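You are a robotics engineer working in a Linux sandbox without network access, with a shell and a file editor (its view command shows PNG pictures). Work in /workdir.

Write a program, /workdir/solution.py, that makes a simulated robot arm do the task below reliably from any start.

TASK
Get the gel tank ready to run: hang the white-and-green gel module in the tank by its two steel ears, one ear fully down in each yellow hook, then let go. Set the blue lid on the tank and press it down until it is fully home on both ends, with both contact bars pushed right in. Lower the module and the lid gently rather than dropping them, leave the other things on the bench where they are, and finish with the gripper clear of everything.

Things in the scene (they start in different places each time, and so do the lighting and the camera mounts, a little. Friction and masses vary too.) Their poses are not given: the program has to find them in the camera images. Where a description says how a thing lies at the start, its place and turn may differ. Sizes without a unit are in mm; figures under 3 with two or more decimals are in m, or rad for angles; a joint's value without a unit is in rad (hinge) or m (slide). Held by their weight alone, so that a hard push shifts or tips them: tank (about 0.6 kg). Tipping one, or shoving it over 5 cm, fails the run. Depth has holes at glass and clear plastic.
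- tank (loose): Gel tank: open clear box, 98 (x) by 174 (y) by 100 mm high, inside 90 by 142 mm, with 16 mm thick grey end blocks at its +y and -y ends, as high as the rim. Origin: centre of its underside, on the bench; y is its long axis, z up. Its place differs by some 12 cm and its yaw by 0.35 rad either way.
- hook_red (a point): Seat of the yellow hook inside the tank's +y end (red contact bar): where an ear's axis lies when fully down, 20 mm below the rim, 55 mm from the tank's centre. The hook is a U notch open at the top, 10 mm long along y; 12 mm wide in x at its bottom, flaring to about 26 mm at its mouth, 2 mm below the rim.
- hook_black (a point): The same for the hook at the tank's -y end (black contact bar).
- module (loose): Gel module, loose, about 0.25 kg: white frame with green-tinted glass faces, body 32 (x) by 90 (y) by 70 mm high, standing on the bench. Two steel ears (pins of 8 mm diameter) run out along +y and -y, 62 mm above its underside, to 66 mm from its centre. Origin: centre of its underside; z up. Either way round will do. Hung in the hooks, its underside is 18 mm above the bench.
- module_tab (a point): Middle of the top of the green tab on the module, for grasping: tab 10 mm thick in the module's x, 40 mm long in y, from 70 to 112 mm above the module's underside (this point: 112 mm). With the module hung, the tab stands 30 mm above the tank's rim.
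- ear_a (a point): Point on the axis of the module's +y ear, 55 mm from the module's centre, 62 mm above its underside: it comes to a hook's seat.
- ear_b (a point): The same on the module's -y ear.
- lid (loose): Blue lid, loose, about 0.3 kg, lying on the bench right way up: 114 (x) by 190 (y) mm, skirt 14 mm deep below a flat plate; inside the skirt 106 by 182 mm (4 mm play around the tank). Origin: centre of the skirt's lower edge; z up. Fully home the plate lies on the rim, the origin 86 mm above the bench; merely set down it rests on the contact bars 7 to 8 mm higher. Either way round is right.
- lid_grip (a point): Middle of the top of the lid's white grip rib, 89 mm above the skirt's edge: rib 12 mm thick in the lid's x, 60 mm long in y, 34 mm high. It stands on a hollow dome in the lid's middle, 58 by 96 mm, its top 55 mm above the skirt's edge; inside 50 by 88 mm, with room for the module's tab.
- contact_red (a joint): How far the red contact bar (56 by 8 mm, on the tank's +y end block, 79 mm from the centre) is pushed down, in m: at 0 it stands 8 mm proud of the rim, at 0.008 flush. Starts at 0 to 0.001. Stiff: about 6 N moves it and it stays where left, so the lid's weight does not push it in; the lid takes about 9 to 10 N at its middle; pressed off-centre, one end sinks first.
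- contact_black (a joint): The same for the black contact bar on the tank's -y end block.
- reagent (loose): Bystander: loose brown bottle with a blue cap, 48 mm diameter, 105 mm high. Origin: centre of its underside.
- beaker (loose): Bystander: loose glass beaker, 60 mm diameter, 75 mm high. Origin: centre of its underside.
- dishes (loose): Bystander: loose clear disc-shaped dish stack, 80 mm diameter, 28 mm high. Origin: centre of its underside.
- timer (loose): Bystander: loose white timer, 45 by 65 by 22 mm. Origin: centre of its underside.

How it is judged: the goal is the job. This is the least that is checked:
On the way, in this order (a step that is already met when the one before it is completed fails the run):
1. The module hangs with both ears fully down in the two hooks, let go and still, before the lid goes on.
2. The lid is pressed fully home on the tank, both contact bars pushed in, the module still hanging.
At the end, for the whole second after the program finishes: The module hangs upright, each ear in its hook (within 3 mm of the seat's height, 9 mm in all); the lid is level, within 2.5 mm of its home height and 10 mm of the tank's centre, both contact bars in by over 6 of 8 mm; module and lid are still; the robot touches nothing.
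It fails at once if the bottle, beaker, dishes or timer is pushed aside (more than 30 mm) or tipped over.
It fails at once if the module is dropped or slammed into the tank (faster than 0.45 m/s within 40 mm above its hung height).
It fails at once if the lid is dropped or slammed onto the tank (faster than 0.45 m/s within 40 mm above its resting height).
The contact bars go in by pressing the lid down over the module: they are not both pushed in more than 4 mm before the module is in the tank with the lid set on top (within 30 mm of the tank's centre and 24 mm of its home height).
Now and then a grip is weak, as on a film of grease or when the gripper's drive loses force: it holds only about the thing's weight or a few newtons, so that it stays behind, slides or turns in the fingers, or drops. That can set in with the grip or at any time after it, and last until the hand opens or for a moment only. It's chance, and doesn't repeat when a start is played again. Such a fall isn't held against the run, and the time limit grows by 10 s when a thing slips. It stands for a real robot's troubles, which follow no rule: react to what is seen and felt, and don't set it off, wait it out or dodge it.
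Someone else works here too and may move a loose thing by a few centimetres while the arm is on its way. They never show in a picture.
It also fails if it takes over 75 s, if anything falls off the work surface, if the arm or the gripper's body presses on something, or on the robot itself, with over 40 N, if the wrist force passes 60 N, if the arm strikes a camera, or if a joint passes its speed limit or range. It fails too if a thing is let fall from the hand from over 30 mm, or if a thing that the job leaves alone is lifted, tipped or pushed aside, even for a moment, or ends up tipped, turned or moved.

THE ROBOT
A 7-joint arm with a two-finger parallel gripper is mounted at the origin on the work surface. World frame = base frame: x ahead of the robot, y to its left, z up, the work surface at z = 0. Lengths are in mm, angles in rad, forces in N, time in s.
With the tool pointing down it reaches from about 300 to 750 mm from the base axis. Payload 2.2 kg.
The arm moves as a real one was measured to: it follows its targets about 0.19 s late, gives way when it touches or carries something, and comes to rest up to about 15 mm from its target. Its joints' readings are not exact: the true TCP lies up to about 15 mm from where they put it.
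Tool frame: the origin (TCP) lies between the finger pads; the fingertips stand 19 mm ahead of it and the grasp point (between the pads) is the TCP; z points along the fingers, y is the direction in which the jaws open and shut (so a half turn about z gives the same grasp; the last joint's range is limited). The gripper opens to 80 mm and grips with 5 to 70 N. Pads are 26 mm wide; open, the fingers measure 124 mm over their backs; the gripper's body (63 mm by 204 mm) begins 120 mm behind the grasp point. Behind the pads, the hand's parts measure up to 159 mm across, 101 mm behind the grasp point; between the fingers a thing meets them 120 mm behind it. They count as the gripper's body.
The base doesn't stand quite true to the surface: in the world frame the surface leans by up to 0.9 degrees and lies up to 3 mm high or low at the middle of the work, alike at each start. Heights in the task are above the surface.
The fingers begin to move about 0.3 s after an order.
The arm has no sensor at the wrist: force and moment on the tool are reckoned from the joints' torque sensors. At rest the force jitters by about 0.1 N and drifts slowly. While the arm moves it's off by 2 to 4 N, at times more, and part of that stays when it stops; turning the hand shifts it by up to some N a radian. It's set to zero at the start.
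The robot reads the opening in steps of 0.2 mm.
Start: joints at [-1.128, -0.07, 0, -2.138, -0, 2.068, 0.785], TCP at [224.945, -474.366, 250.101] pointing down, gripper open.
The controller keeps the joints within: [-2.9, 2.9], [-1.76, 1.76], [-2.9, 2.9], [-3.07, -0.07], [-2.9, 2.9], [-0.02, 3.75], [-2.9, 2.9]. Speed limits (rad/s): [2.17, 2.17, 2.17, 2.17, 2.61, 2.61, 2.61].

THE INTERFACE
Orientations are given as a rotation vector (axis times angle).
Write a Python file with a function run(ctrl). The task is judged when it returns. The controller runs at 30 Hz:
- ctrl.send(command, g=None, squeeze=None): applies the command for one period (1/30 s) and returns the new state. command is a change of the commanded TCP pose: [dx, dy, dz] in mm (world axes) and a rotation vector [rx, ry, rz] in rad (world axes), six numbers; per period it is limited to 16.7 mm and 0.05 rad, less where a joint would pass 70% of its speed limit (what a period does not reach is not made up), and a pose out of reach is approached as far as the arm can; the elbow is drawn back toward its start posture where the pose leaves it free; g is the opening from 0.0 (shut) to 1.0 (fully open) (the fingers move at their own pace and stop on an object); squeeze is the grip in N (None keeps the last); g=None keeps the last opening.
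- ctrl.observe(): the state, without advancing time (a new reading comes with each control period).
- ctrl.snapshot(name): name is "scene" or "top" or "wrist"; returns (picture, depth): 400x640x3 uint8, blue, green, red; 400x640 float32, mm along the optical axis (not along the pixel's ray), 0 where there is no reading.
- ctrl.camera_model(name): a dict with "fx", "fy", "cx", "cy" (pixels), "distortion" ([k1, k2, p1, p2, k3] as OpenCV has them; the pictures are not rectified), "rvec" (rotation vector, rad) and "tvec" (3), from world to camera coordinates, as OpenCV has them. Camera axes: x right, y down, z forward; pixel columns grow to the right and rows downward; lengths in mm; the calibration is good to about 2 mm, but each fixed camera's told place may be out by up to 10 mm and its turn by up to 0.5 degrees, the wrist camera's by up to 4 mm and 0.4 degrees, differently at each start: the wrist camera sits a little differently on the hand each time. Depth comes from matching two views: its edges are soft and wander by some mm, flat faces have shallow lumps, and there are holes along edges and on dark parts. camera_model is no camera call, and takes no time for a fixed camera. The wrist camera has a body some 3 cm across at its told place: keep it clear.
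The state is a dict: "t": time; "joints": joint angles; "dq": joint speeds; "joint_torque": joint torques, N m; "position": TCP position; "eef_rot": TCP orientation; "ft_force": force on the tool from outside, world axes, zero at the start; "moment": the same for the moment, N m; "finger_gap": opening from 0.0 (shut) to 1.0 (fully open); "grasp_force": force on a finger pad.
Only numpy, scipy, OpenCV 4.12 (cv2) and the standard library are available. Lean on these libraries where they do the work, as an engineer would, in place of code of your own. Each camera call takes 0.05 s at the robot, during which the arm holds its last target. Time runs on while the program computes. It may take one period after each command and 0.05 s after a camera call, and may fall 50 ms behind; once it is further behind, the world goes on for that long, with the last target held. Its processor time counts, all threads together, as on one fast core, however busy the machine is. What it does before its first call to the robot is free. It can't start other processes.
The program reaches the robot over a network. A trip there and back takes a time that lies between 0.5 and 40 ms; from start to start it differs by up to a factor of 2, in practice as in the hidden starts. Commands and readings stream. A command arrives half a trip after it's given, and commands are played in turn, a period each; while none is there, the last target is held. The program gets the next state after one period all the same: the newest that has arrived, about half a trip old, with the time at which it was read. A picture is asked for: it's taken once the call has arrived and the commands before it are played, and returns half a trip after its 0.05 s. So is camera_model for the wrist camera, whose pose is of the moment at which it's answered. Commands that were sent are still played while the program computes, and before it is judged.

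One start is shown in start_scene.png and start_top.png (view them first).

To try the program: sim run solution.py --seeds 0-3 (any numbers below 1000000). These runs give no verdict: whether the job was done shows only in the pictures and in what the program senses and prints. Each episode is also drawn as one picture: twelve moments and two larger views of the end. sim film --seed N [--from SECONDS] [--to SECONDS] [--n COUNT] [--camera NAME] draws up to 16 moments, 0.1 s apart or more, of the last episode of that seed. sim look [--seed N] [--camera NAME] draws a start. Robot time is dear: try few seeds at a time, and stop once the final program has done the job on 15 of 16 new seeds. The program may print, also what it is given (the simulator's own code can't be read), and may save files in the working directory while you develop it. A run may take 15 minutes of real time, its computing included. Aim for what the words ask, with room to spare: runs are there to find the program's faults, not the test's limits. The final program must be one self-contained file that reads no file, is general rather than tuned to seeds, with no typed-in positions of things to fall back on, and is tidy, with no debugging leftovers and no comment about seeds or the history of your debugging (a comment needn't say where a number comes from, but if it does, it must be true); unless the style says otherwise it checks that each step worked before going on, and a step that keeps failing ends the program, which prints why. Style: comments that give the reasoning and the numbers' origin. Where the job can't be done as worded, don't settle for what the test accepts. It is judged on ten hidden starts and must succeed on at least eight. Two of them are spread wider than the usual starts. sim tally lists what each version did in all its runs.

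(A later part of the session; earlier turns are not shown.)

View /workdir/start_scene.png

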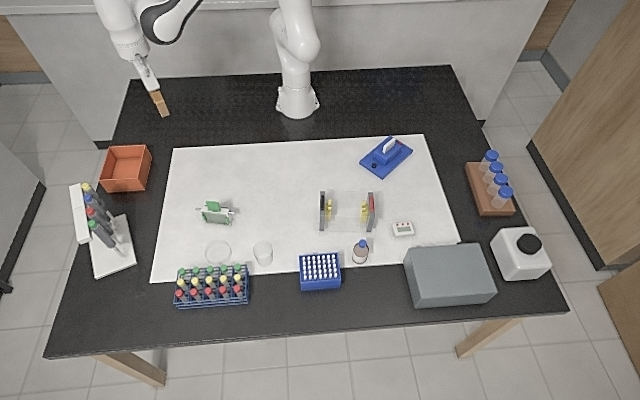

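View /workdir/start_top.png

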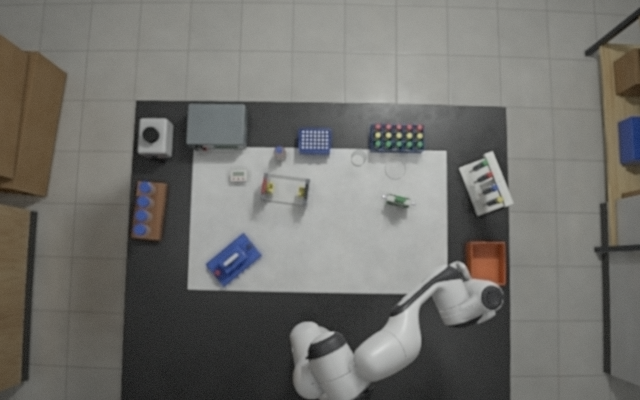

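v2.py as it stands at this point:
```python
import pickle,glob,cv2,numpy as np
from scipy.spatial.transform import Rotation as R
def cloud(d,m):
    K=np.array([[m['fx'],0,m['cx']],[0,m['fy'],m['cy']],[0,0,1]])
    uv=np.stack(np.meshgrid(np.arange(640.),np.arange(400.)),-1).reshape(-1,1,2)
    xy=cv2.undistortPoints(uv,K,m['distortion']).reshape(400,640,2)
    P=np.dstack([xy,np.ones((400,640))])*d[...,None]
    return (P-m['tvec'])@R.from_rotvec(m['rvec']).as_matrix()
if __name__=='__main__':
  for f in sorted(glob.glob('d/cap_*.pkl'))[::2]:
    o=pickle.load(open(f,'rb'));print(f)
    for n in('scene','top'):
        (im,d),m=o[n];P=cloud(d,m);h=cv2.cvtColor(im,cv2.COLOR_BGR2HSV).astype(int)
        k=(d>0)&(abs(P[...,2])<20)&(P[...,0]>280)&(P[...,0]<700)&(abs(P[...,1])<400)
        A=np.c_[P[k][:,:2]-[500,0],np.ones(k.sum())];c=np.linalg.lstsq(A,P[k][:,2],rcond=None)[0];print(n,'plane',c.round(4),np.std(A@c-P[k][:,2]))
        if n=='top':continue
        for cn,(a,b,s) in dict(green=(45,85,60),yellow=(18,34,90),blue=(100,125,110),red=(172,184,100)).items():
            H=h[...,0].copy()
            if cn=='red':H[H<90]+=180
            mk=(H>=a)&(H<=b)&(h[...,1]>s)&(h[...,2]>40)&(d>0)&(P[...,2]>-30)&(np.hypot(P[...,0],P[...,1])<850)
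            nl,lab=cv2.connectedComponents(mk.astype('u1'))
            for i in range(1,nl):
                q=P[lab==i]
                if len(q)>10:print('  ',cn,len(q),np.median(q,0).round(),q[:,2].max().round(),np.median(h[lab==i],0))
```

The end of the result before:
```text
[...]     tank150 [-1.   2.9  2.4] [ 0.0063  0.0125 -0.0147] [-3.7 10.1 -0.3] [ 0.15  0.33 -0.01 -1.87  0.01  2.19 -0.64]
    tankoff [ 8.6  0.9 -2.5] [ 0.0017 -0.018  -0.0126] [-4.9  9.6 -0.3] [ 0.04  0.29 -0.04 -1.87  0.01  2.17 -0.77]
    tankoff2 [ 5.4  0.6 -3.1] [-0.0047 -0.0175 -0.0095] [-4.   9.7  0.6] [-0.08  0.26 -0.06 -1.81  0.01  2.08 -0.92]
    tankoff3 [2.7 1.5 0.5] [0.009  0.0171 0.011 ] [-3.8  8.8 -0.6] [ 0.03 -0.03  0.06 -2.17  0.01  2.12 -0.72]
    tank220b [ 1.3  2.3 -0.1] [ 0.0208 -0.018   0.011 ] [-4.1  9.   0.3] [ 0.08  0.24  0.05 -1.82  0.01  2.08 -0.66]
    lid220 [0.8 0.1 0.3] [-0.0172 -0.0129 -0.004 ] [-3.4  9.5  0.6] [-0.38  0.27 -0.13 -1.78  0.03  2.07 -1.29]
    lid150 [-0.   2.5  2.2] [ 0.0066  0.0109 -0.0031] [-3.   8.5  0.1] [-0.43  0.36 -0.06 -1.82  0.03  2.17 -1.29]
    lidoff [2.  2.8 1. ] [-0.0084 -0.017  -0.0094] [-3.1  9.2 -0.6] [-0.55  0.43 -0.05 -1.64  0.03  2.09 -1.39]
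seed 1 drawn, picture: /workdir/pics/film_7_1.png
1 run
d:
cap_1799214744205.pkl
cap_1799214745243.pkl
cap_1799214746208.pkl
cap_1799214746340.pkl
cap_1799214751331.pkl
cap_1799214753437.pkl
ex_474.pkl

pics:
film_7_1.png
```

```bash
cd /workdir; cat > v4.py <<'E'
from v2 import *
log,shots=pickle.load(open('d/ex_474.pkl','rb'))
ims=[s[1][0] for s in shots]
cv2.imwrite('a.png',np.vstack([np.hstack(ims[i:i+3]) for i in range(0,12,3)]))
ds=[]
for s in shots:
    P=cloud(s[1][1],s[2]);d=s[1][1]
    dd=cv2.applyColorMap(np.clip((P[...,2]+10)/130*255,0,255).astype('u1'),cv2.COLORMAP_TURBO);dd[d==0]=0;ds.append(dd)
    k=(d>0)&(abs(P[...,2])<14)&(P[...,0]>280)&(P[...,0]<700)&(abs(P[...,1])<400)
    A=np.c_[P[k][:,:2]-s[3]['position'][:2],np.ones(k.sum())];c=np.linalg.lstsq(A,P[k][:,2],rcond=None)[0];print(s[0],'plane',c.round(4),np.std(A@c-P[k][:,2]))
cv2.imwrite('b.png',np.vstack([np.hstack(ds[i:i+3]) for i in range(0,12,3)]))
for i in range(150,300,3):
    p,r,s=log[i];print(round(s['t'],2),p.round(1),(s['position']-p).round(1),(R.from_rotvec(s['eef_rot'])*R.from_rotvec(r).inv()).as_rotvec().round(3),s['ft_force'].round(1))
E
python3 v4.py; python3 -c "import matplotlib"
```

View /workdir/a.png

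View /workdir/b.png

```text
mod220 plane [ 0.0237 -0.0198  7.4424] 0.819545153433152
mod150 plane [ 0.0236 -0.0175  7.2599] 0.7684063136604633
modoff plane [ 0.0218 -0.0202  7.9055] 0.7892423564051063
tank220 plane [ 0.0218 -0.0246  9.3982] 0.890188498632948
tank150 plane [ 0.0217 -0.0239  9.1613] 0.843007819678868
tankoff plane [ 0.0194 -0.0262  9.8726] 0.8573960474960753
tankoff2 plane [ 0.0164 -0.0295 10.56  ] 0.8842334071520792
tankoff3 plane [ 0.0203 -0.0255  8.6062] 0.8396308997844389
tank220b plane [ 0.0219 -0.0253  9.3438] 0.900300664634106
lid220 plane [ 8.40000e-03 -3.35000e-02  1.20241e+01] 0.808845681033623
lid150 plane [ 8.70000e-03 -3.38000e-02  1.17469e+01] 0.7520701624090554
lidoff plane [ 5.60000e-03 -3.53000e-02  1.28289e+01] 0.8037867664451102
5.16 [474.7 181.8 220. ] [ -6.4 -10.9   3. ] [-0.003  0.005  0.014] [-3.6 10.1  1.3]
5.26 [474.7 181.8 220. ] [-6.5 -4.1  2.2] [-0.     0.007  0.013] [-3.5 10.7  0.5]
5.36 [474.7 181.8 220. ] [-6.1 -1.3  1.7] [0.002 0.009 0.012] [-3.6  9.9  0.6]
5.46 [474.7 181.8 220. ] [-5.6 -1.3  1.5] [0.004 0.009 0.011] [-3.8  9.2  1. ]
5.56 [474.7 181.8 220. ] [-5.1 -1.9  1.5] [0.005 0.01  0.009] [-3.6  9.3  0.8]
5.66 [474.7 181.8 220. ] [-5.  -2.2  1.6] [0.007 0.01  0.008] [-4.4  9.4  0.9]
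5.76 [474.7 181.8 220. ] [-5.  -2.   1.7] [0.008 0.011 0.008] [-4.2  9.2  1. ]
5.86 [474.7 181.8 220. ] [-5.1 -1.8  1.7] [0.009 0.011 0.008] [-4.2  8.9  0.7]
6.07 [474.7 181.8 219.8] [-5.2 -1.5  2.1] [0.009 0.011 0.008] [-4.5  9.2  0.8]
6.17 [474.7 181.8 216.6] [-5.3 -1.4  5.2] [0.009 0.011 0.009] [-4.7  9.   0.8]
6.27 [474.7 181.8 210.3] [-5.2 -1.3 11.2] [0.009 0.011 0.009] [-5.2  9.3  0.9]
6.37 [474.7 181.8 201.9] [-4.3 -1.1 18.2] [0.009 0.01  0.009] [-5.1  9.   0.6]
6.47 [474.7 181.8 192. ] [-2.6 -0.4 24.3] [0.01  0.009 0.008] [-3.8  9.4  0.8]
6.57 [474.7 181.8 181.5] [-1.2  0.1 27.6] [0.011 0.008 0.008] [-2.6 10.2  0.7]
6.67 [474.7 181.8 171.3] [-0.5  0.3 27.7] [0.011 0.009 0.008] [-3.5  9.9  1.7]
6.77 [474.7 181.8 162.3] [-0.4  0.3 25.6] [0.011 0.01  0.008] [-3.4  8.8  1. ]
6.87 [474.7 181.8 155.2] [-0.5  0.2 21.7] [0.011 0.011 0.008] [-2.9 10.3  0.1]
6.97 [474.7 181.8 150.9] [-0.7  0.2 16.3] [0.011 0.012 0.008] [-2.2  9.6  0.8]
7.07 [474.7 181.8 150. ] [-0.9  0.2  9.6] [0.01  0.014 0.008] [-3.   8.   0.2]
7.17 [474.7 181.8 150. ] [-1.   0.2  4.7] [0.01  0.016 0.008] [-4.   9.  -0.4]
7.27 [474.7 181.8 150. ] [-1.   0.3  2.8] [0.01  0.017 0.008] [-4.   8.7  0.3]
7.37 [474.7 181.8 150. ] [-0.9  0.4  2.7] [0.01  0.017 0.008] [-4.1  8.6  0.7]
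7.47 [474.7 181.8 150. ] [-0.9  0.5  2.7] [0.01  0.016 0.008] [-4.4  8.6  0.8]
7.57 [474.7 181.8 150. ] [-0.9  0.5  2.7] [0.01  0.016 0.008] [-4.6  8.7  0.7]
7.67 [474.7 181.8 150. ] [-0.9  0.5  2.7] [0.01  0.016 0.008] [-4.3  8.7  0.7]
7.77 [474.7 181.8 150. ] [-0.9  0.5  2.7] [0.01  0.016 0.008] [-4.3  8.8  0.9]
7.97 [474.7 181.5 150.1] [-0.9  0.7  2.6] [0.01  0.016 0.008] [-4.1  8.6  0.8]
8.07 [474.7 177.9 151.5] [-0.9  4.4  1.2] [0.01  0.016 0.008] [-4.2  8.7  1. ]
8.18 [474.7 170.8 154.1] [-0.7 11.1 -1.4] [0.01  0.016 0.007] [-3.9  9.2  1.2]
8.28 [474.7 161.1 157.8] [ 0.2 18.3 -5.1] [0.009 0.016 0.002] [-4.8  9.4  0.6]
8.38 [474.7 149.8 162. ] [ 2.3 24.4 -8.9] [ 0.009  0.015 -0.007] [-4.2  9.4  0.7]
8.47 [474.7 137.8 166.5] [  5.2  28.5 -11.5] [ 0.009  0.011 -0.012] [-3.7 10.3  0.2]
8.57 [474.7 126.2 170.9] [  8.   30.2 -12.7] [ 0.01   0.005 -0.014] [-3.5  9.3 -0.6]
8.68 [474.7 115.8 174.7] [ 10.2  29.4 -12.4] [ 0.011 -0.002 -0.014] [-3.7  9.   0. ]
8.78 [474.7 107.7 177.8] [ 11.3  25.7 -11. ] [ 0.012 -0.006 -0.015] [-3.3 10.5 -0.4]
8.88 [474.7 102.8 179.6] [11.5 19.7 -8.5] [ 0.012 -0.008 -0.015] [-4.   9.4  0.7]
8.97 [474.7 101.8 180. ] [11.3 12.1 -5.1] [ 0.012 -0.009 -0.016] [-4.  10.  -0.5]
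9.07 [474.7 101.8 180. ] [10.9  6.9 -2.6] [ 0.012 -0.011 -0.016] [-3.   8.4 -0.3]
9.18 [474.7 101.8 180. ] [10.5  5.3 -1.5] [ 0.013 -0.012 -0.015] [-3.   8.3  0.5]
9.28 [474.7 101.8 180. ] [ 9.9  5.2 -1.5] [ 0.013 -0.012 -0.015] [-3.4  9.3  0. ]
9.38 [474.7 101.8 180. ] [ 9.6  5.1 -1.8] [ 0.012 -0.011 -0.015] [-3.4  9.1  0.5]
9.47 [474.7 101.8 180. ] [ 9.4  5.1 -2. ] [ 0.012 -0.011 -0.015] [-3.1  9.   0.4]
9.57 [474.7 101.8 180. ] [ 9.4  5.1 -2. ] [ 0.012 -0.011 -0.015] [-3.2  9.3  0.5]
9.68 [474.7 101.8 180. ] [ 9.4  5.1 -2. ] [ 0.012 -0.011 -0.015] [-3.   9.3  0.5]
9.88 [474.9 101.8 180. ] [ 9.3  5.1 -2.1] [ 0.012 -0.011 -0.015] [-3.3  9.2  0.5]
9.98 [476.6 101.6 180.5] [ 7.5  5.3 -2.5] [ 0.012 -0.011 -0.015] [-3.4  9.2  0.5]
10.08 [480.2 101.2 181.5] [ 3.9  5.8 -3.5] [ 0.012 -0.011 -0.015] [-3.3  9.1  0.6]
10.18 [485.4 100.6 183. ] [-1.3  6.2 -5. ] [ 0.012 -0.011 -0.015] [-3.   9.3  0.6]
10.28 [492.2  99.8 184.8] [-7.4  6.3 -6.4] [ 0.013 -0.012 -0.014] [-3.5  9.1 -0. ]
10.38 [500.1  98.9 187. ] [-12.8   6.3  -6.3] [ 0.013 -0.016 -0.014] [-3.9  9.3  0.2]
Traceback (most recent call last):
  File "<string>", line 1, in <module>
    import matplotlib
ModuleNotFoundError: No module named 'matplotlib'
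```

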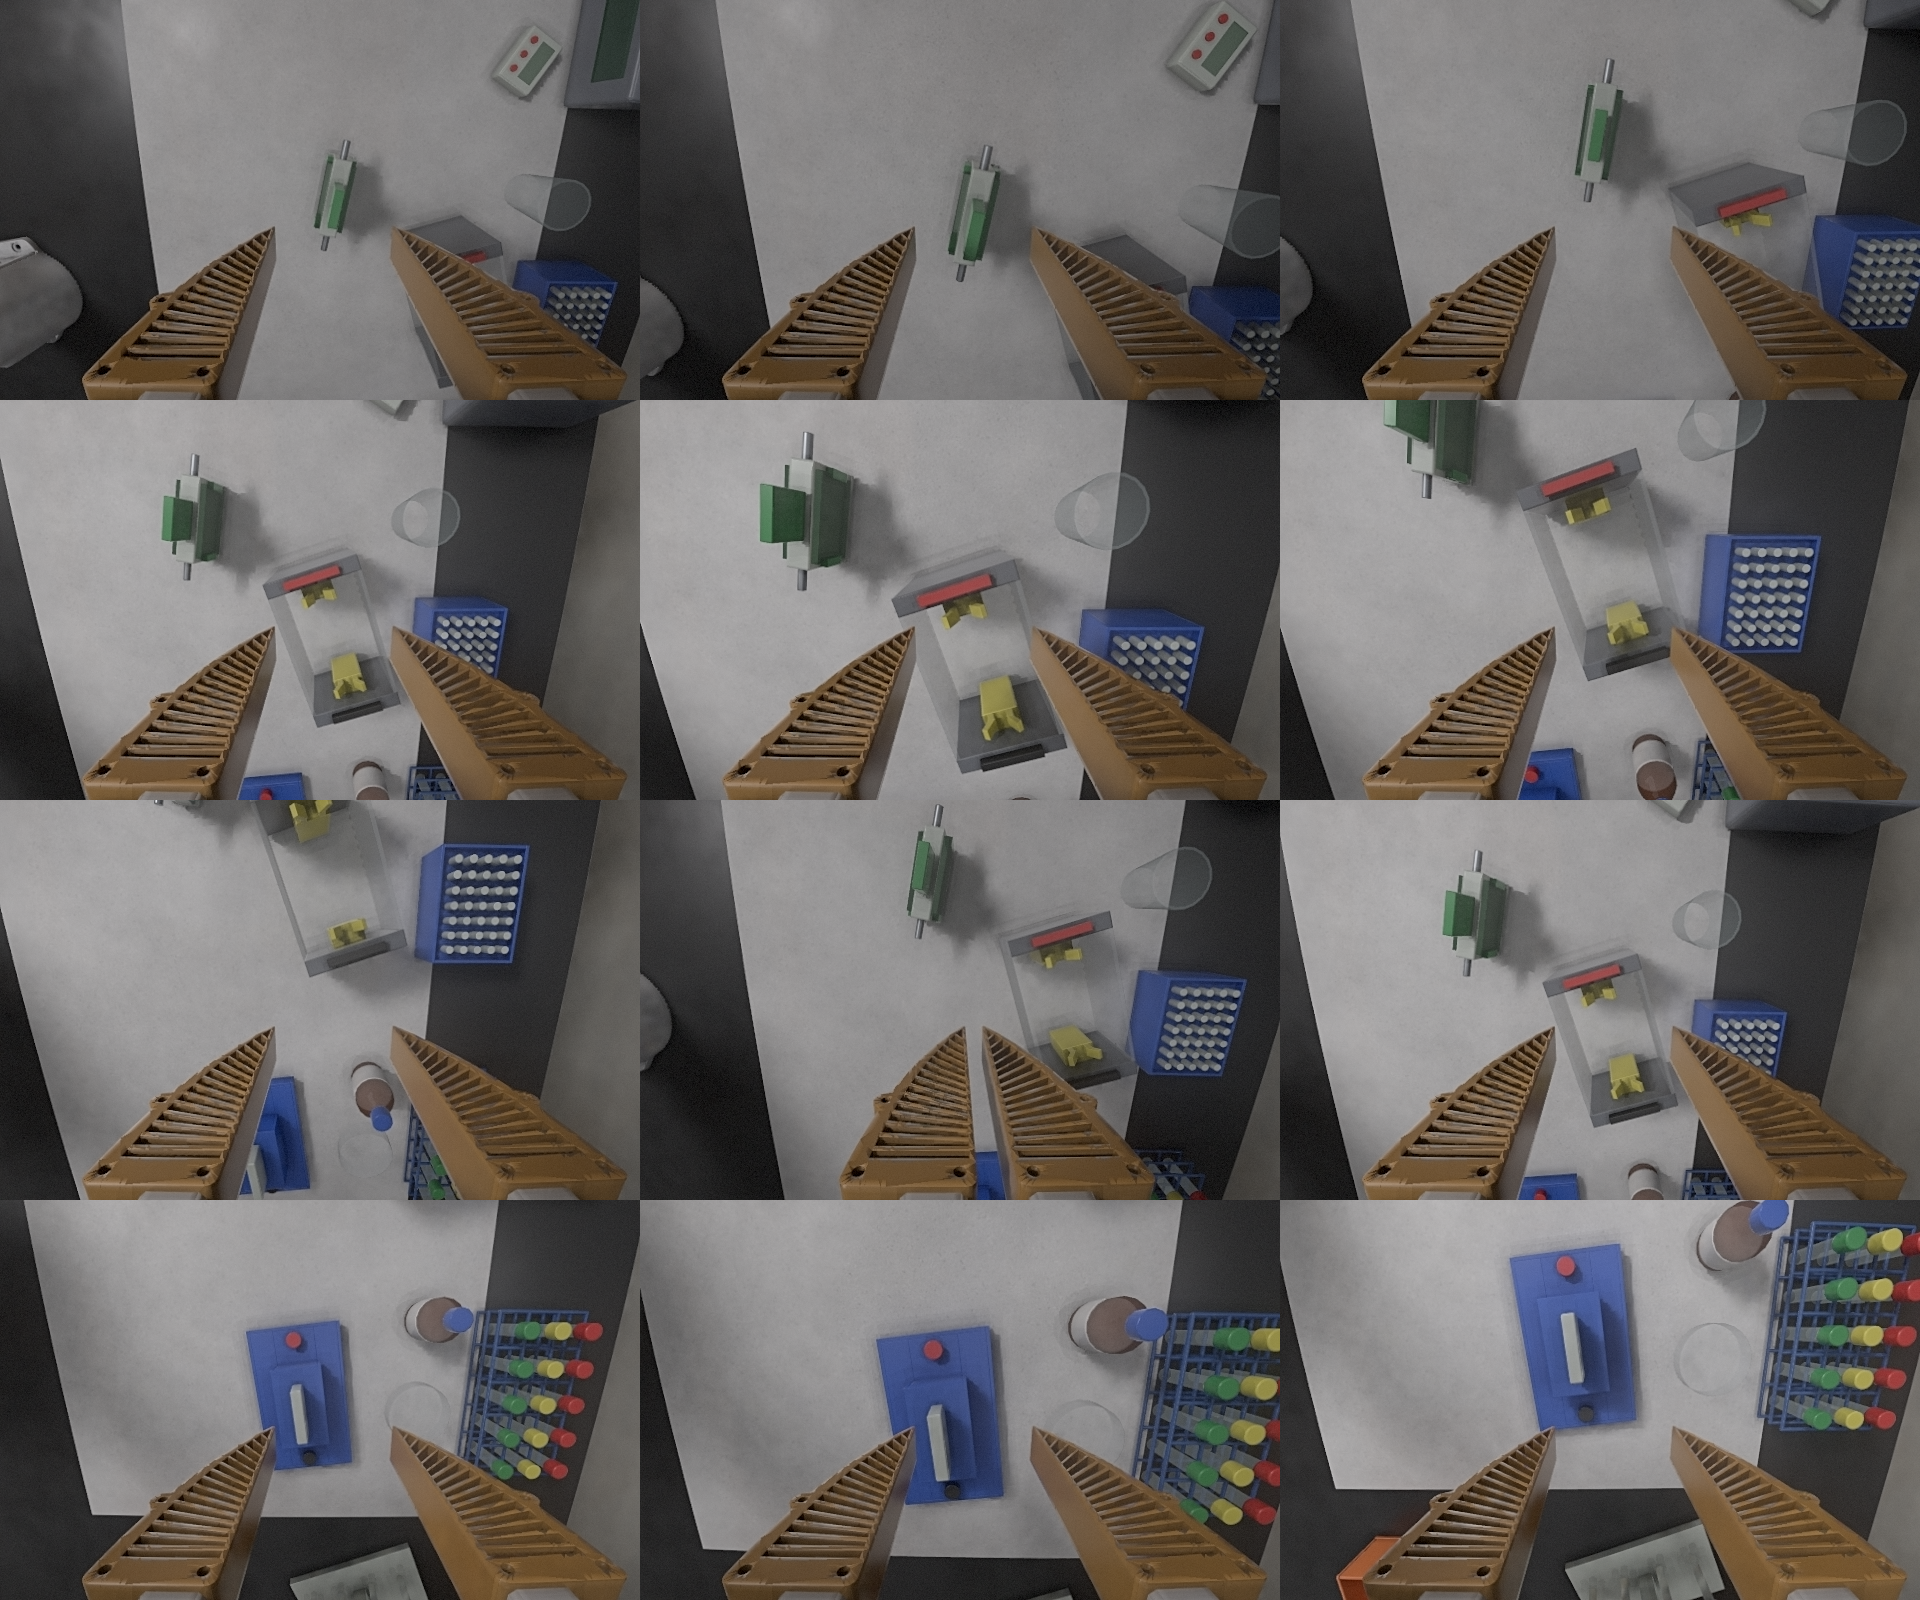

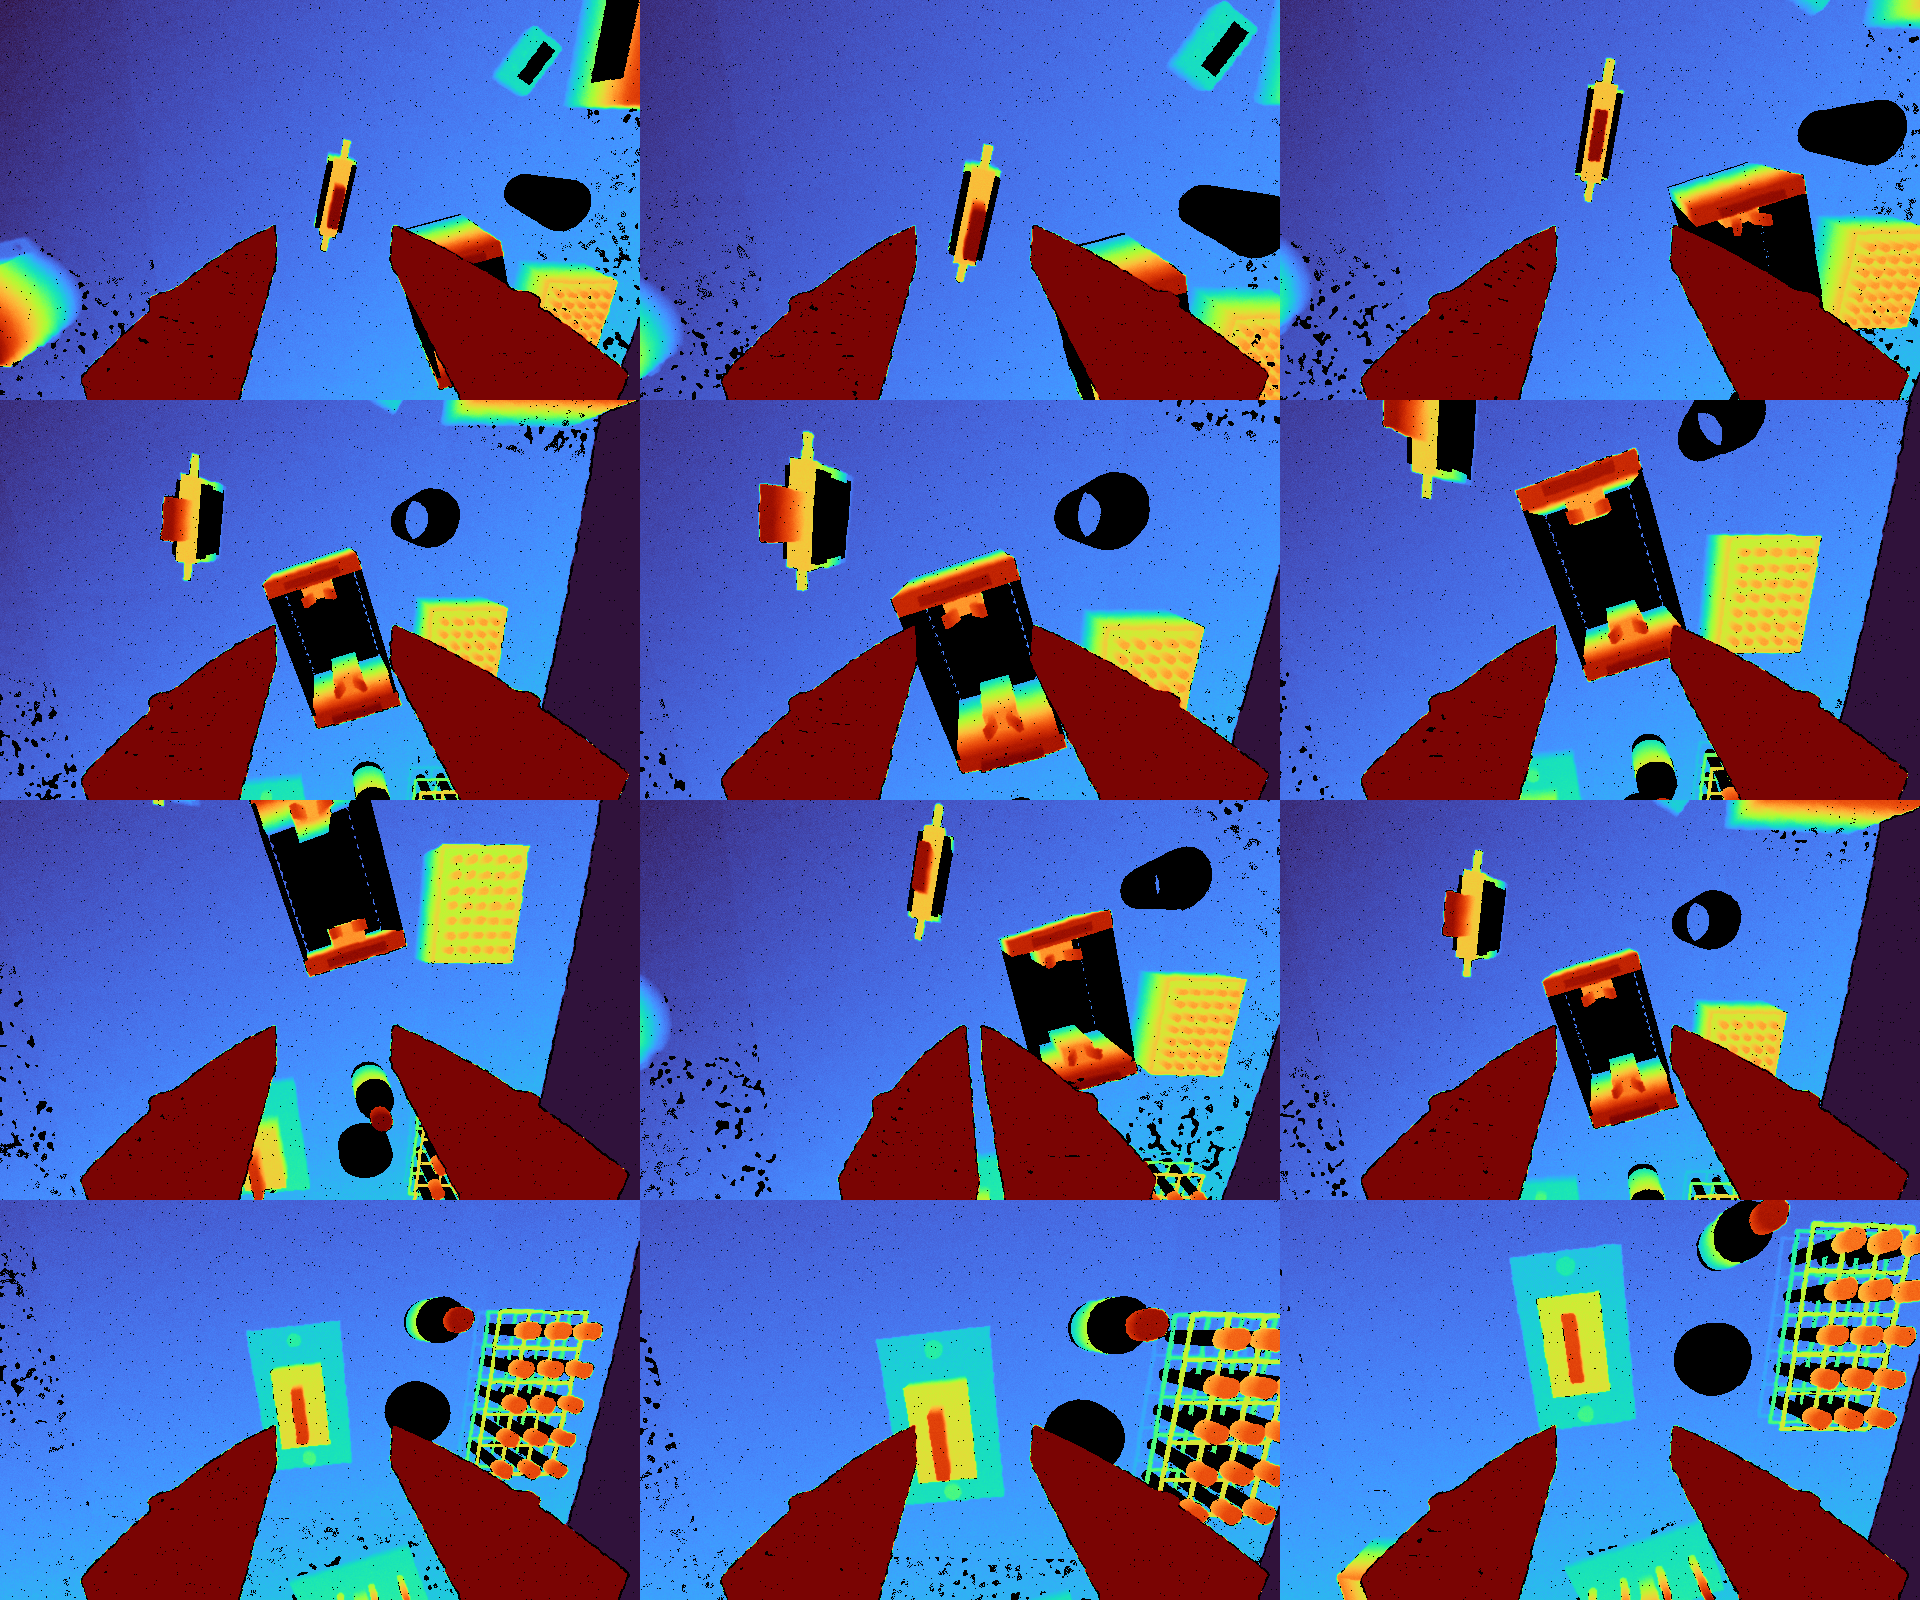

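```bash
cd /workdir; cat > v5.py <<'E'
from v2 import *
np.set_printoptions(suppress=True,linewidth=200)
log,shots=pickle.load(open('d/ex_474.pkl','rb'))
DH=[(0,333,0),(0,0,-1),(0,316,1),(82.5,0,1),(-82.5,384,-1),(0,0,1),(88,0,1)]
def fk(q):
    T=np.eye(4);Z=[];O=[]
    for (a,d,al),t in zip(DH,q):
        ca,sa=np.cos(al*np.pi/2),np.sin(al*np.pi/2);c,s=np.cos(t),np.sin(t)
        T=T@np.array([[c,-s,0,a],[s*ca,c*ca,-sa,-d*sa],[s*sa,c*sa,ca,d*ca],[0,0,0,1]]);Z.append(T[:3,2]);O.append(T[:3,3])
    return T,np.array(Z),np.array(O)
for i in (0,200,500):
    s=log[i][2];T,Z,O=fk(s['joints']);print(T[:3,:3].T@(s['position']-T[:3,3]),R.from_matrix(T[:3,:3].T@R.from_rotvec(s['eef_rot']).as_matrix()).as_rotvec())
for i in range(90,len(log),6):
    p,r,s=log[i];T,Z,O=fk(s['joints']);J=np.vstack([np.cross(Z,s['position']-O).T,Z.T])
    p,r,_=log[i-6]
    e=np.r_[p-s['position'],(R.from_rotvec(r)*R.from_rotvec(s['eef_rot']).inv()).as_rotvec()]
    print(round(s['t'],1),(np.linalg.pinv(J)@e*1000).round(),(s['dq']*1000).round())
E
python3 v5.py
```

```bash
cd /workdir; cat > v6.py <<'E'
from v2 import *
log,shots=pickle.load(open('d/ex_474.pkl','rb'))
def lev(s):
    P=cloud(s[1][1],s[2]);d=s[1][1]
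    k=(d>0)&(abs(P[...,2]-9)<10)&(P[...,0]>280)&(P[...,0]<700)&(abs(P[...,1])<400)
    c0=s[3]['position'][:2]
    for _ in range(3):
        A=np.concatenate([P[...,:2]-c0,np.ones((400,640,1))],-1);c=np.linalg.lstsq(A[k],P[k][:,2],rcond=None)[0];k&=abs(A@c-P[...,2])<2
    Rr=R.from_rotvec([c[1],-c[0],0]).as_matrix()
    return ((P-np.r_[c0,c[2]])@Rr+np.r_[c0,0])[d>0],s[1][0][d>0]
def draw(ids,c,rad,zmin,name):
    im=np.full((1000,1800,3),255,'u1');S=4.5
    for i in ids:
        P,C=lev(shots[i]);k=(np.hypot(*(P[:,:2]-c).T)<rad)&(P[:,2]>4)&(P[:,2]<120);P,C=P[k],C[k]
        t=P[P[:,2]>zmin];(cx,cy),(w,h),a=cv2.minAreaRect(t[:,:2].astype('f4'));a=np.radians(a)+(np.pi/2 if w>h else 0)
        if np.cos(a)<0:a+=np.pi
        print(name,shots[i][0],round(cx,1),round(cy,1),round(w,1),round(h,1),round(a,3),np.percentile(t[:,2],99).round(1))
        Q=(P-[cx,cy,0])@R.from_euler('z',a).as_matrix()
        for (u,v,ou,ov) in((0,1,300,500),(1,2,1150,550),(0,2,1150,1100)):
            x=(ou+Q[:,u]*S).astype(int);y=(ov-Q[:,v]*S).astype(int)-(110 if ov==1100 else 0);k=(x>=0)&(x<1799)&(y>=0)&(y<999)
            for dx in(0,1):im[y[k],x[k]+dx]=C[k]
    for g in range(-100,101,10):
        cv2.line(im,(int(1150+g*S),552),(int(1150+g*S),560),0);cv2.line(im,(int(300+g*S),0),(int(300+g*S),10),0)
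    for g in range(0,121,10):cv2.line(im,(680,int(550-g*S)),(690,int(550-g*S)),0)
    cv2.imwrite(name+'.png',im)
draw([0,1,2,3,4,7,8],[478,183],76,55,'m');draw([3,4,5,7,8],[620,50],105,94,'t');draw([9,10,11],[555,-310],115,10,'l')
E
python3 v6.py
```

```text
[ -0.   -0.  293.3] [ 0.    -0.    -0.785]
[  0.   -0.  293.3] [ 0.     0.    -0.785]
[  0.   -0.  293.3] [ 0.     0.    -0.785]
3.2 [  2.  17.  -3.  13.  10.   9. -30.] [  91.   66.    0.   63.   -1.   -0. -212.]
3.4 [  0.  13.  -4.  10.   9.   9. -25.] [ 46.  11.  -7.   4.  -1.  -1. -17.]
3.6 [ 2.  2. -1. -4. 12. 12. -4.] [152.   2.   0.  -1.   1.  -1.  23.]
3.8 [  4. -18.   3. -27.  15.  20.  13.] [227.  -2.  96. -56.  36.   1. 271.]
4.0 [  3. -34.   1. -39.  16.  26.  14.] [ 271.  -56.  175. -117.   54.   50.  399.]
4.2 [  2. -35.  -0. -40.  17.  27.  13.] [ 304.  -59.  202. -104.   53.   58.  461.]
4.4 [  2. -29.  -0. -35.  18.  26.  13.] [317.   1. 199. -39.  34.  62. 492.]
4.6 [  2. -13.   0. -24.  17.  25.  14.] [310.   5. 174.  -2.   3.  49. 480.]
4.8 [ 1.  8.  2. -4. 13. 19. 16.] [291.  62. 117.   1.  -1.  89. 417.]
5.0 [ 0. 21.  4. 13.  3. 12. 20.] [250. 123.  39.  81.   0.  37. 308.]
5.2 [-0. 22.  5. 15. -7. 12. 23.] [154. 106.   0.  87.  -0.   5. 167.]
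5.4 [ -1.  15.   3.  10. -11.  12.  20.] [108.  36. -99.  25.   0.  -0.  23.]
5.6 [  0.  13.   5.   8. -14.  12.  22.] [ 106.    8. -122.    4.    0.   -1.   -1.]
5.8 [  1.  13.   6.   7. -16.  12.  23.] [ 110.    1. -107.    1.   -0.    1.    4.]
6.1 [  0.  13.   5.   7. -18.  13.  24.] [ 84.   2. -80.  -0.  -8.  -0.   7.]
6.3 [  0.  12.   5.   7. -17.  13.  23.] [ 69.  19. -67.  -1. -15.  20.  10.]
6.5 [  1.  11.   5.  -5. -17.  21.  23.] [ 86. 113. -77. -30. -30. 153.  25.]
6.7 [  1.   7.   4. -12. -18.  24.  24.] [  84.  161.  -74. -121.  -42.  268.   27.]
6.9 [  2.   5.   4. -12. -19.  23.  25.] [  79.  162.  -72. -108.  -41.  251.   29.]
7.1 [  3.   3.   3. -12. -20.  24.  26.] [ 74. 110. -69. -49. -24. 142.  16.]
7.3 [  3.  -2.   2. -13. -20.  24.  26.] [ 67.  15. -66.  -0.  -1.  13.   1.]
7.5 [  3.  -2.   2. -13. -19.  24.  26.] [ 62.  -0. -61.   0.   1.   1.   1.]
7.7 [  3.  -2.   2. -13. -19.  24.  26.] [ 57.  -0. -56.  -0.   1.  -1.  -0.]
8.0 [  3.  -2.   2. -13. -19.  24.  25.] [ 43.  -1. -42.  -0.  -1.   1.   0.]
8.2 [  3.  -2.   2. -13. -19.  23.  25.] [ 26.   1. -52.  -1.   0.   1.  -1.]
8.4 [  0. -18.   0. -22. -14.  15.   4.] [   1.  -24. -137.   -3.  -10.    1.  -49.]
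8.6 [ -2. -34.  -2. -31. -11.  -1. -10.] [ -12. -129. -198.  -63.   -1.    2. -201.]
8.8 [ -2. -36.  -2. -29. -10. -16. -12.] [ -75. -159. -148.  -66.    0.  -69. -218.]
9.0 [ -2. -31.  -1. -25. -11. -18. -11.] [ -52. -112.  -86.  -43.    0.  -57. -134.]
9.2 [ -1. -24.  -1. -20. -12. -19.  -9.] [  1. -27.  -1. -22.   0.   1.  -9.]
9.4 [ -1. -23.  -1. -18. -12. -19.  -9.] [-0. -0. -2. -7.  0. -0. -1.]
9.6 [ -1. -23.  -1. -18. -12. -19.  -9.] [-1. -1. -0. -0. -0. -0. -0.]
9.9 [ -1. -23.  -1. -18. -12. -19.  -9.] [ 0. -1. -0. -2. -2.  0.  0.]
10.1 [ -1. -23.  -1. -17. -12. -19.  -9.] [ 1.  1.  0. -1.  0.  0. -2.]
10.3 [ -2. -11.  -2.   0. -13. -25. -10.] [  0.   0. -23.  25.  -2.  -2. -22.]
10.5 [ -3.  14.  -2.  23. -14. -31. -10.] [ -0.  55. -43. 176.  -4. -83. -39.]
10.7 [ -3.  29.  -3.  34. -14. -32. -10.] [  -2.  181.  -47.  302.   -2. -111.  -49.]
10.9 [ -3.  33.  -3.  39. -14. -34. -11.] [ -26.  246.  -33.  377.   -1. -135.  -59.]
11.1 [ -2.  33.  -3.  42. -14. -35. -11.] [ -35.  261.  -27.  412.   -0. -154.  -58.]
11.3 [ -2.  33.  -3.  43. -13. -36. -11.] [ -33.  258.  -20.  412.    1. -159.  -49.]
11.5 [ -2.  32.  -2.  43. -12. -36. -11.] [ -30.  237.  -10.  376.   -0. -147.  -40.]
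11.7 [ -2.  29.  -2.  41. -11. -36. -11.] [ -26.  191.   -4.  304.   -0. -117.  -29.]
11.9 [ -2.  24.  -2.  37. -11. -35. -11.] [-14. 122.  -0. 184.   0. -69. -16.]
12.1 [ -1.  16.  -2.  28. -10. -33. -11.] [ -2.  39.  -1.  47.  -1. -13.  -1.]
12.3 [ -1.  13.  -2.  24. -10. -32. -11.] [-0.  1.  0.  5. -0. -1.  0.]
12.5 [ -1.  14.  -2.  23. -11. -31. -11.] [-0. -0.  1.  1. -0.  0. -0.]
12.8 [ -1.  14.  -2.  23. -11. -31. -11.] [-1. -1. -0. -0.  1.  1. -1.]
13.0 [ -1.  13.  -2.  23. -11. -31. -11.] [ 1. 12. -1. -0. -1.  1.  0.]
13.2 [ -1.  12.  -2.  10. -10.  -9. -11.] [-2. 87.  0. -0. -1.  0.  1.]
13.4 [ -1.   7.  -2.  -9. -10.  20. -11.] [ -3. 135.   1. -72.   0. 180.   0.]
13.6 [ -1.   2.  -2. -13. -10.  23. -11.] [  0. 131.  -0. -95.  -0. 212.  -2.]
13.8 [ -1.  -1.  -1. -14.  -9.  23. -11.] [ -2.  84.  -1. -47.  -0. 120.  -1.]
14.0 [ -1.  -4.  -1. -15.  -9.  24. -11.] [-1.  5. -2. -0.  0.  7. -0.]
14.2 [ -1.  -4.  -1. -15.  -9.  23. -11.] [ 0. -1.  0.  0.  1.  2. -1.]
14.4 [ -1.  -4.  -1. -15.  -9.  23. -11.] [-1. -1. -0.  0.  1.  0. -1.]
14.7 [ -0.  -4.  -1. -15.  -9.  23. -11.] [ 1.  1.  0.  0. -1. -1.  0.]
14.9 [ -0.  -4.  -1. -15.  -9.  23. -10.] [-20.   1.   1.   0.   1.  -0. -25.]
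15.1 [ -2. -12.  -3. -17.  -9.  16. -13.] [-117.  -14.   -6.    1.    0.    1. -127.]
15.3 [ -3. -20.  -2. -19.  -7.   2. -14.] [-151.  -67.  -55.    0.   -0.   -1. -200.]
15.5 [ -2. -20.  -0. -17.  -4. -15. -14.] [-143.  -71.  -48.   -0.   -0.   -7. -188.]
15.7 [ -2. -17.   0. -12.  -3. -23. -14.] [ -93.  -50.  -18.    1.    2.  -42. -110.]
15.9 [ -1. -15.   1. -10.  -3. -23. -12.] [-1. -6.  1.  0.  1. -5. -9.]
16.1 [ -1. -14.   1. -10.  -3. -23. -12.] [ 1.  0.  1. -2. -1. -0. -1.]
16.3 [ -1. -14.   1. -10.  -3. -23. -12.] [-1. -0. -1. -1.  1.  0. -0.]
16.6 [ -1. -14.   1. -10.  -3. -23. -12.] [ 0.  1.  2.  1. -0.  1. -1.]
16.8 [ -1. -15.   0.  -9.  -3. -23. -12.] [-15.  -3.   2.  -2.   0.  -9. -21.]
17.0 [ -5. -15.  -2.  -4.  -2. -28. -16.] [-136.  -54.   -2.    8.   -1.  -72. -141.]
17.2 [ -5. -12.  -1.   3.  -1. -30. -17.] [-177.  -63.  -57.   82.   -0. -144. -225.]
17.4 [ -3.  -7.   0.   6.   1. -29. -16.] [-166.  -37.  -51.  113.   -1. -142. -209.]
17.6 [ -3.  -5.   1.   8.   3. -30. -16.] [-107.   -5.  -12.   84.   -1.  -84. -122.]
17.8 [ -2.  -4.   1.   7.   3. -30. -14.] [ -5.   2.   0.   8.  -1.  -5. -10.]
18.0 [ -2.  -4.   1.   7.   3. -29. -14.] [ 1.  0.  1. -0. -1.  0. -0.]
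18.2 [ -3.  -4.   1.   7.   3. -29. -14.] [-0. -0.  7.  2. -1. -1. -1.]
18.5 [ -3.  -4.   0.   7.   2. -29. -13.] [-10.  -1.  12.  -0.  -0.   0.  -1.]
18.7 [ -3.  -5.  -0.   5.   1. -28. -12.] [ -1.  -1.  32.  -1.   1. -12.   1.]
18.9 [  4. -36.  -0. -38.  -6.  -8.  12.] [  29. -202.  146. -280.   -1.    0.  126.]
19.1 [  7. -58.   0. -72. -13.  23.  24.] [ 179. -411.  158. -511.    0.   -1.  317.]
19.3 [  3. -58.  -0. -77. -15.  39.  23.] [ 196. -435.  160. -531.    0.   83.  338.]
19.5 [  0. -46.  -0. -62. -12.  37.  21.] [ 125. -302.   88. -362.    1.   67.  209.]
19.7 [ -1. -26.  -0. -38. -10.  30.  19.] [  -2.  -90.   -2. -105.   -0.   28.   12.]
19.9 [ -1. -20.   0. -30. -10.  26.  18.] [  0.  -1.  -5. -10.  -0.  11.   2.]
20.1 [ -0. -20.   1. -29. -10.  25.  18.] [ 1. -0. -4.  2.  1.  1. -1.]
20.4 [  1. -20.   2. -29. -10.  25.  18.] [-1. -1. -4. -0.  1.  1. -1.]
20.6 [  1. -19.   2. -28. -10.  24.  19.] [ 6. -0.  1.  1. -0. 20.  2.]
20.8 [  2.  15.   3.  10. -13.  13.  23.] [ 56. 117.   1. 179.  -0.   1.  57.]
21.0 [  4.  44.   2.  41. -19.  -6.  26.] [ 81. 366.  -1. 457.   1.   1.  82.]
21.2 [  6.  48.   0.  55. -23. -32.  28.] [ 72. 448.  -0. 539. -19. -53.  79.]
21.4 [  8.  38.  -2.  54. -23. -40.  28.] [  45.  332.    1.  421.  -14. -105.   47.]
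21.6 [  8.  19.  -3.  33. -22. -36.  26.] [  7. 100.  -0. 123.  -2. -35.   7.]
21.8 [  8.  11.  -4.  23. -22. -32.  26.] [  1.  -1.  -1.  12.   1. -15.  -0.]
22.0 [  8.  11.  -4.  22. -22. -30.  26.] [ 8. -0. -6.  2.  0. -1. -0.]
22.3 [  7.  11.  -4.  22. -21. -30.  25.] [ 10.  -0. -12.  -0.  -1.   1.   2.]
22.5 [  7.  11.  -3.  21. -20. -30.  24.] [  0.   1. -28.  -0.  -0.  -1.  -2.]
22.7 [  1.  -1.  -3.   5. -15. -25.   1.] [ -19.   -1. -135.   -0.    1.   -6.  -86.]
22.9 [ -4. -23.  -3. -24.  -7. -15. -14.] [-188.  -31. -143.  -69.    1.   -1. -312.]
23.1 [ -3. -34.  -0. -37.  -1.  -5. -16.] [-276.  -91. -167. -121.   -0.   -1. -431.]
23.3 [ -2. -31.   1. -37.   5.   0. -17.] [-312.  -69. -176.  -80.   -1.   -1. -485.]
23.5 [ -3. -25.   2. -30.  12.   0. -20.] [-331.    0. -166.    0.   -1.   -2. -499.]
23.7 [ -5.  -8.   3.  -8.  19.  -6. -22.] [-332.   -2. -132.   -0.   17.   -1. -475.]
23.9 [ -6.  16.   4.  22.  22. -17. -23.] [-303.   65.  -85.  111.   42.    0. -408.]
24.1 [ -8.  27.   4.  36.  22. -30. -23.] [-249.  142.  -28.  182.   37.  -20. -290.]
24.3 [ -8.  25.   4.  37.  21. -33. -22.] [-142.  116.   -1.  147.   15.  -38. -146.]
24.5 [ -7.  17.   5.  29.  21. -32. -20.] [-24.  35.  19.  42.   1. -14.  -9.]
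24.7 [ -8.  15.   3.  25.  19. -30. -18.] [-30.   1.  52.   7.   0.  -5.   0.]
24.9 [ -8.  14.   2.  24.  16. -30. -17.] [-48.   0.  50.   3.   1.  -1.   0.]
25.2 [ -6.  14.   1.  24.  11. -30. -14.] [-36.   1.  37.   1.  -1.   1.   2.]
25.4 [ -6.  14.   1.  24.   9. -29. -13.] [-30.   8.  34.  -1.  -0.   0.   1.]
25.6 [ -5.  13.   1.  10.   8.  -8. -12.] [-39.  84.  43.   0.   1.   0.   2.]
25.8 [ -5.   7.   1.  -9.   8.  21. -11.] [-40. 130.  41. -75.   0. 178.  -0.]
26.0 [ -5.   2.   1. -13.   8.  24. -11.] [-35. 128.  41. -97.  -1. 210.   2.]
26.2 [ -5.  -1.   1. -13.   8.  24. -11.] [-31.  81.  34. -50.   1. 116.  -0.]
26.4 [ -4.  -3.   1. -14.   6.  25. -10.] [-27.   3.  28.   1.  -1.   4.   2.]
26.6 [ -4.  -3.   0. -14.   4.  24.  -9.] [-25.  -2.  26.   1.   1.   3.  -1.]
26.8 [ -3.  -3.  -0. -14.   2.  24.  -8.] [-25.   1.  24.  -1.  -0.  -1.   1.]
27.1 [ -2.  -3.  -1. -14.  -1.  23.  -6.] [-16.   0.  18.  -0.   1.  -0.   2.]
27.4 [ -2.  -3.  -1. -13.  -1.  23.  -6.] [-23.   1.   6.   1.   0.   1.  -1.]
27.6 [ -5.   7.  -1.   8.  -1.   7. -15.] [-104.    1.    1.   76.    0.    1.  -88.]
27.8 [ -6.  23.  -0.  32.  -0. -23. -17.] [-166.   68.   -1.  230.   -1.  -88. -156.]
27.9 [ -6.  30.   1.  43.   1. -32. -17.] [-154.  127.   -1.  308.    1. -178. -147.]
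28.1 [ -6.  30.   1.  43.   1. -33. -16.] [ -93.  113.    0.  233.   -0. -116.  -85.]
28.4 [ -4.  22.   2.  34.   1. -31. -15.] [ -6.  48.   1.  64.   0. -20.  -5.]
28.6 [ -5.  17.   1.  28.   1. -30. -14.] [ 0.  9. 12.  6. -1. -3. -1.]
28.8 [ -5.  16.   0.  28.   0. -30. -14.] [-12.  -1.  17.   3.  -0.  -1.   1.]
```

```text
m mod220 477.7 174.4 131.6 21.6 6.102 112.3
m mod150 483.0 163.3 118.9 111.8 5.474 112.7
m modoff 475.7 175.4 134.1 21.7 6.099 112.3
m tank220 468.6 174.9 132.7 39.1 6.115 112.3
m tank150 466.4 176.4 134.4 41.5 6.096 112.2
m tankoff3 475.7 174.2 133.6 23.4 6.103 112.3
m tank220b 466.5 175.0 131.8 44.0 6.104 112.3
t tank220 635.9 46.4 149.1 185.0 0.538 107.6
t tank150 630.3 45.1 153.7 189.4 0.644 107.6
t tankoff 620.5 36.9 109.2 178.9 0.267 107.8
t tankoff3 631.8 37.8 98.2 177.2 0.321 107.8
t tank220b 637.2 46.6 150.7 185.9 0.537 107.7
l lid220 548.0 -325.5 193.3 192.4 4.812 88.8
l lid150 542.3 -325.5 188.6 194.7 0.111 89.0
l lidoff 541.4 -324.2 139.1 193.9 0.125 88.7
```

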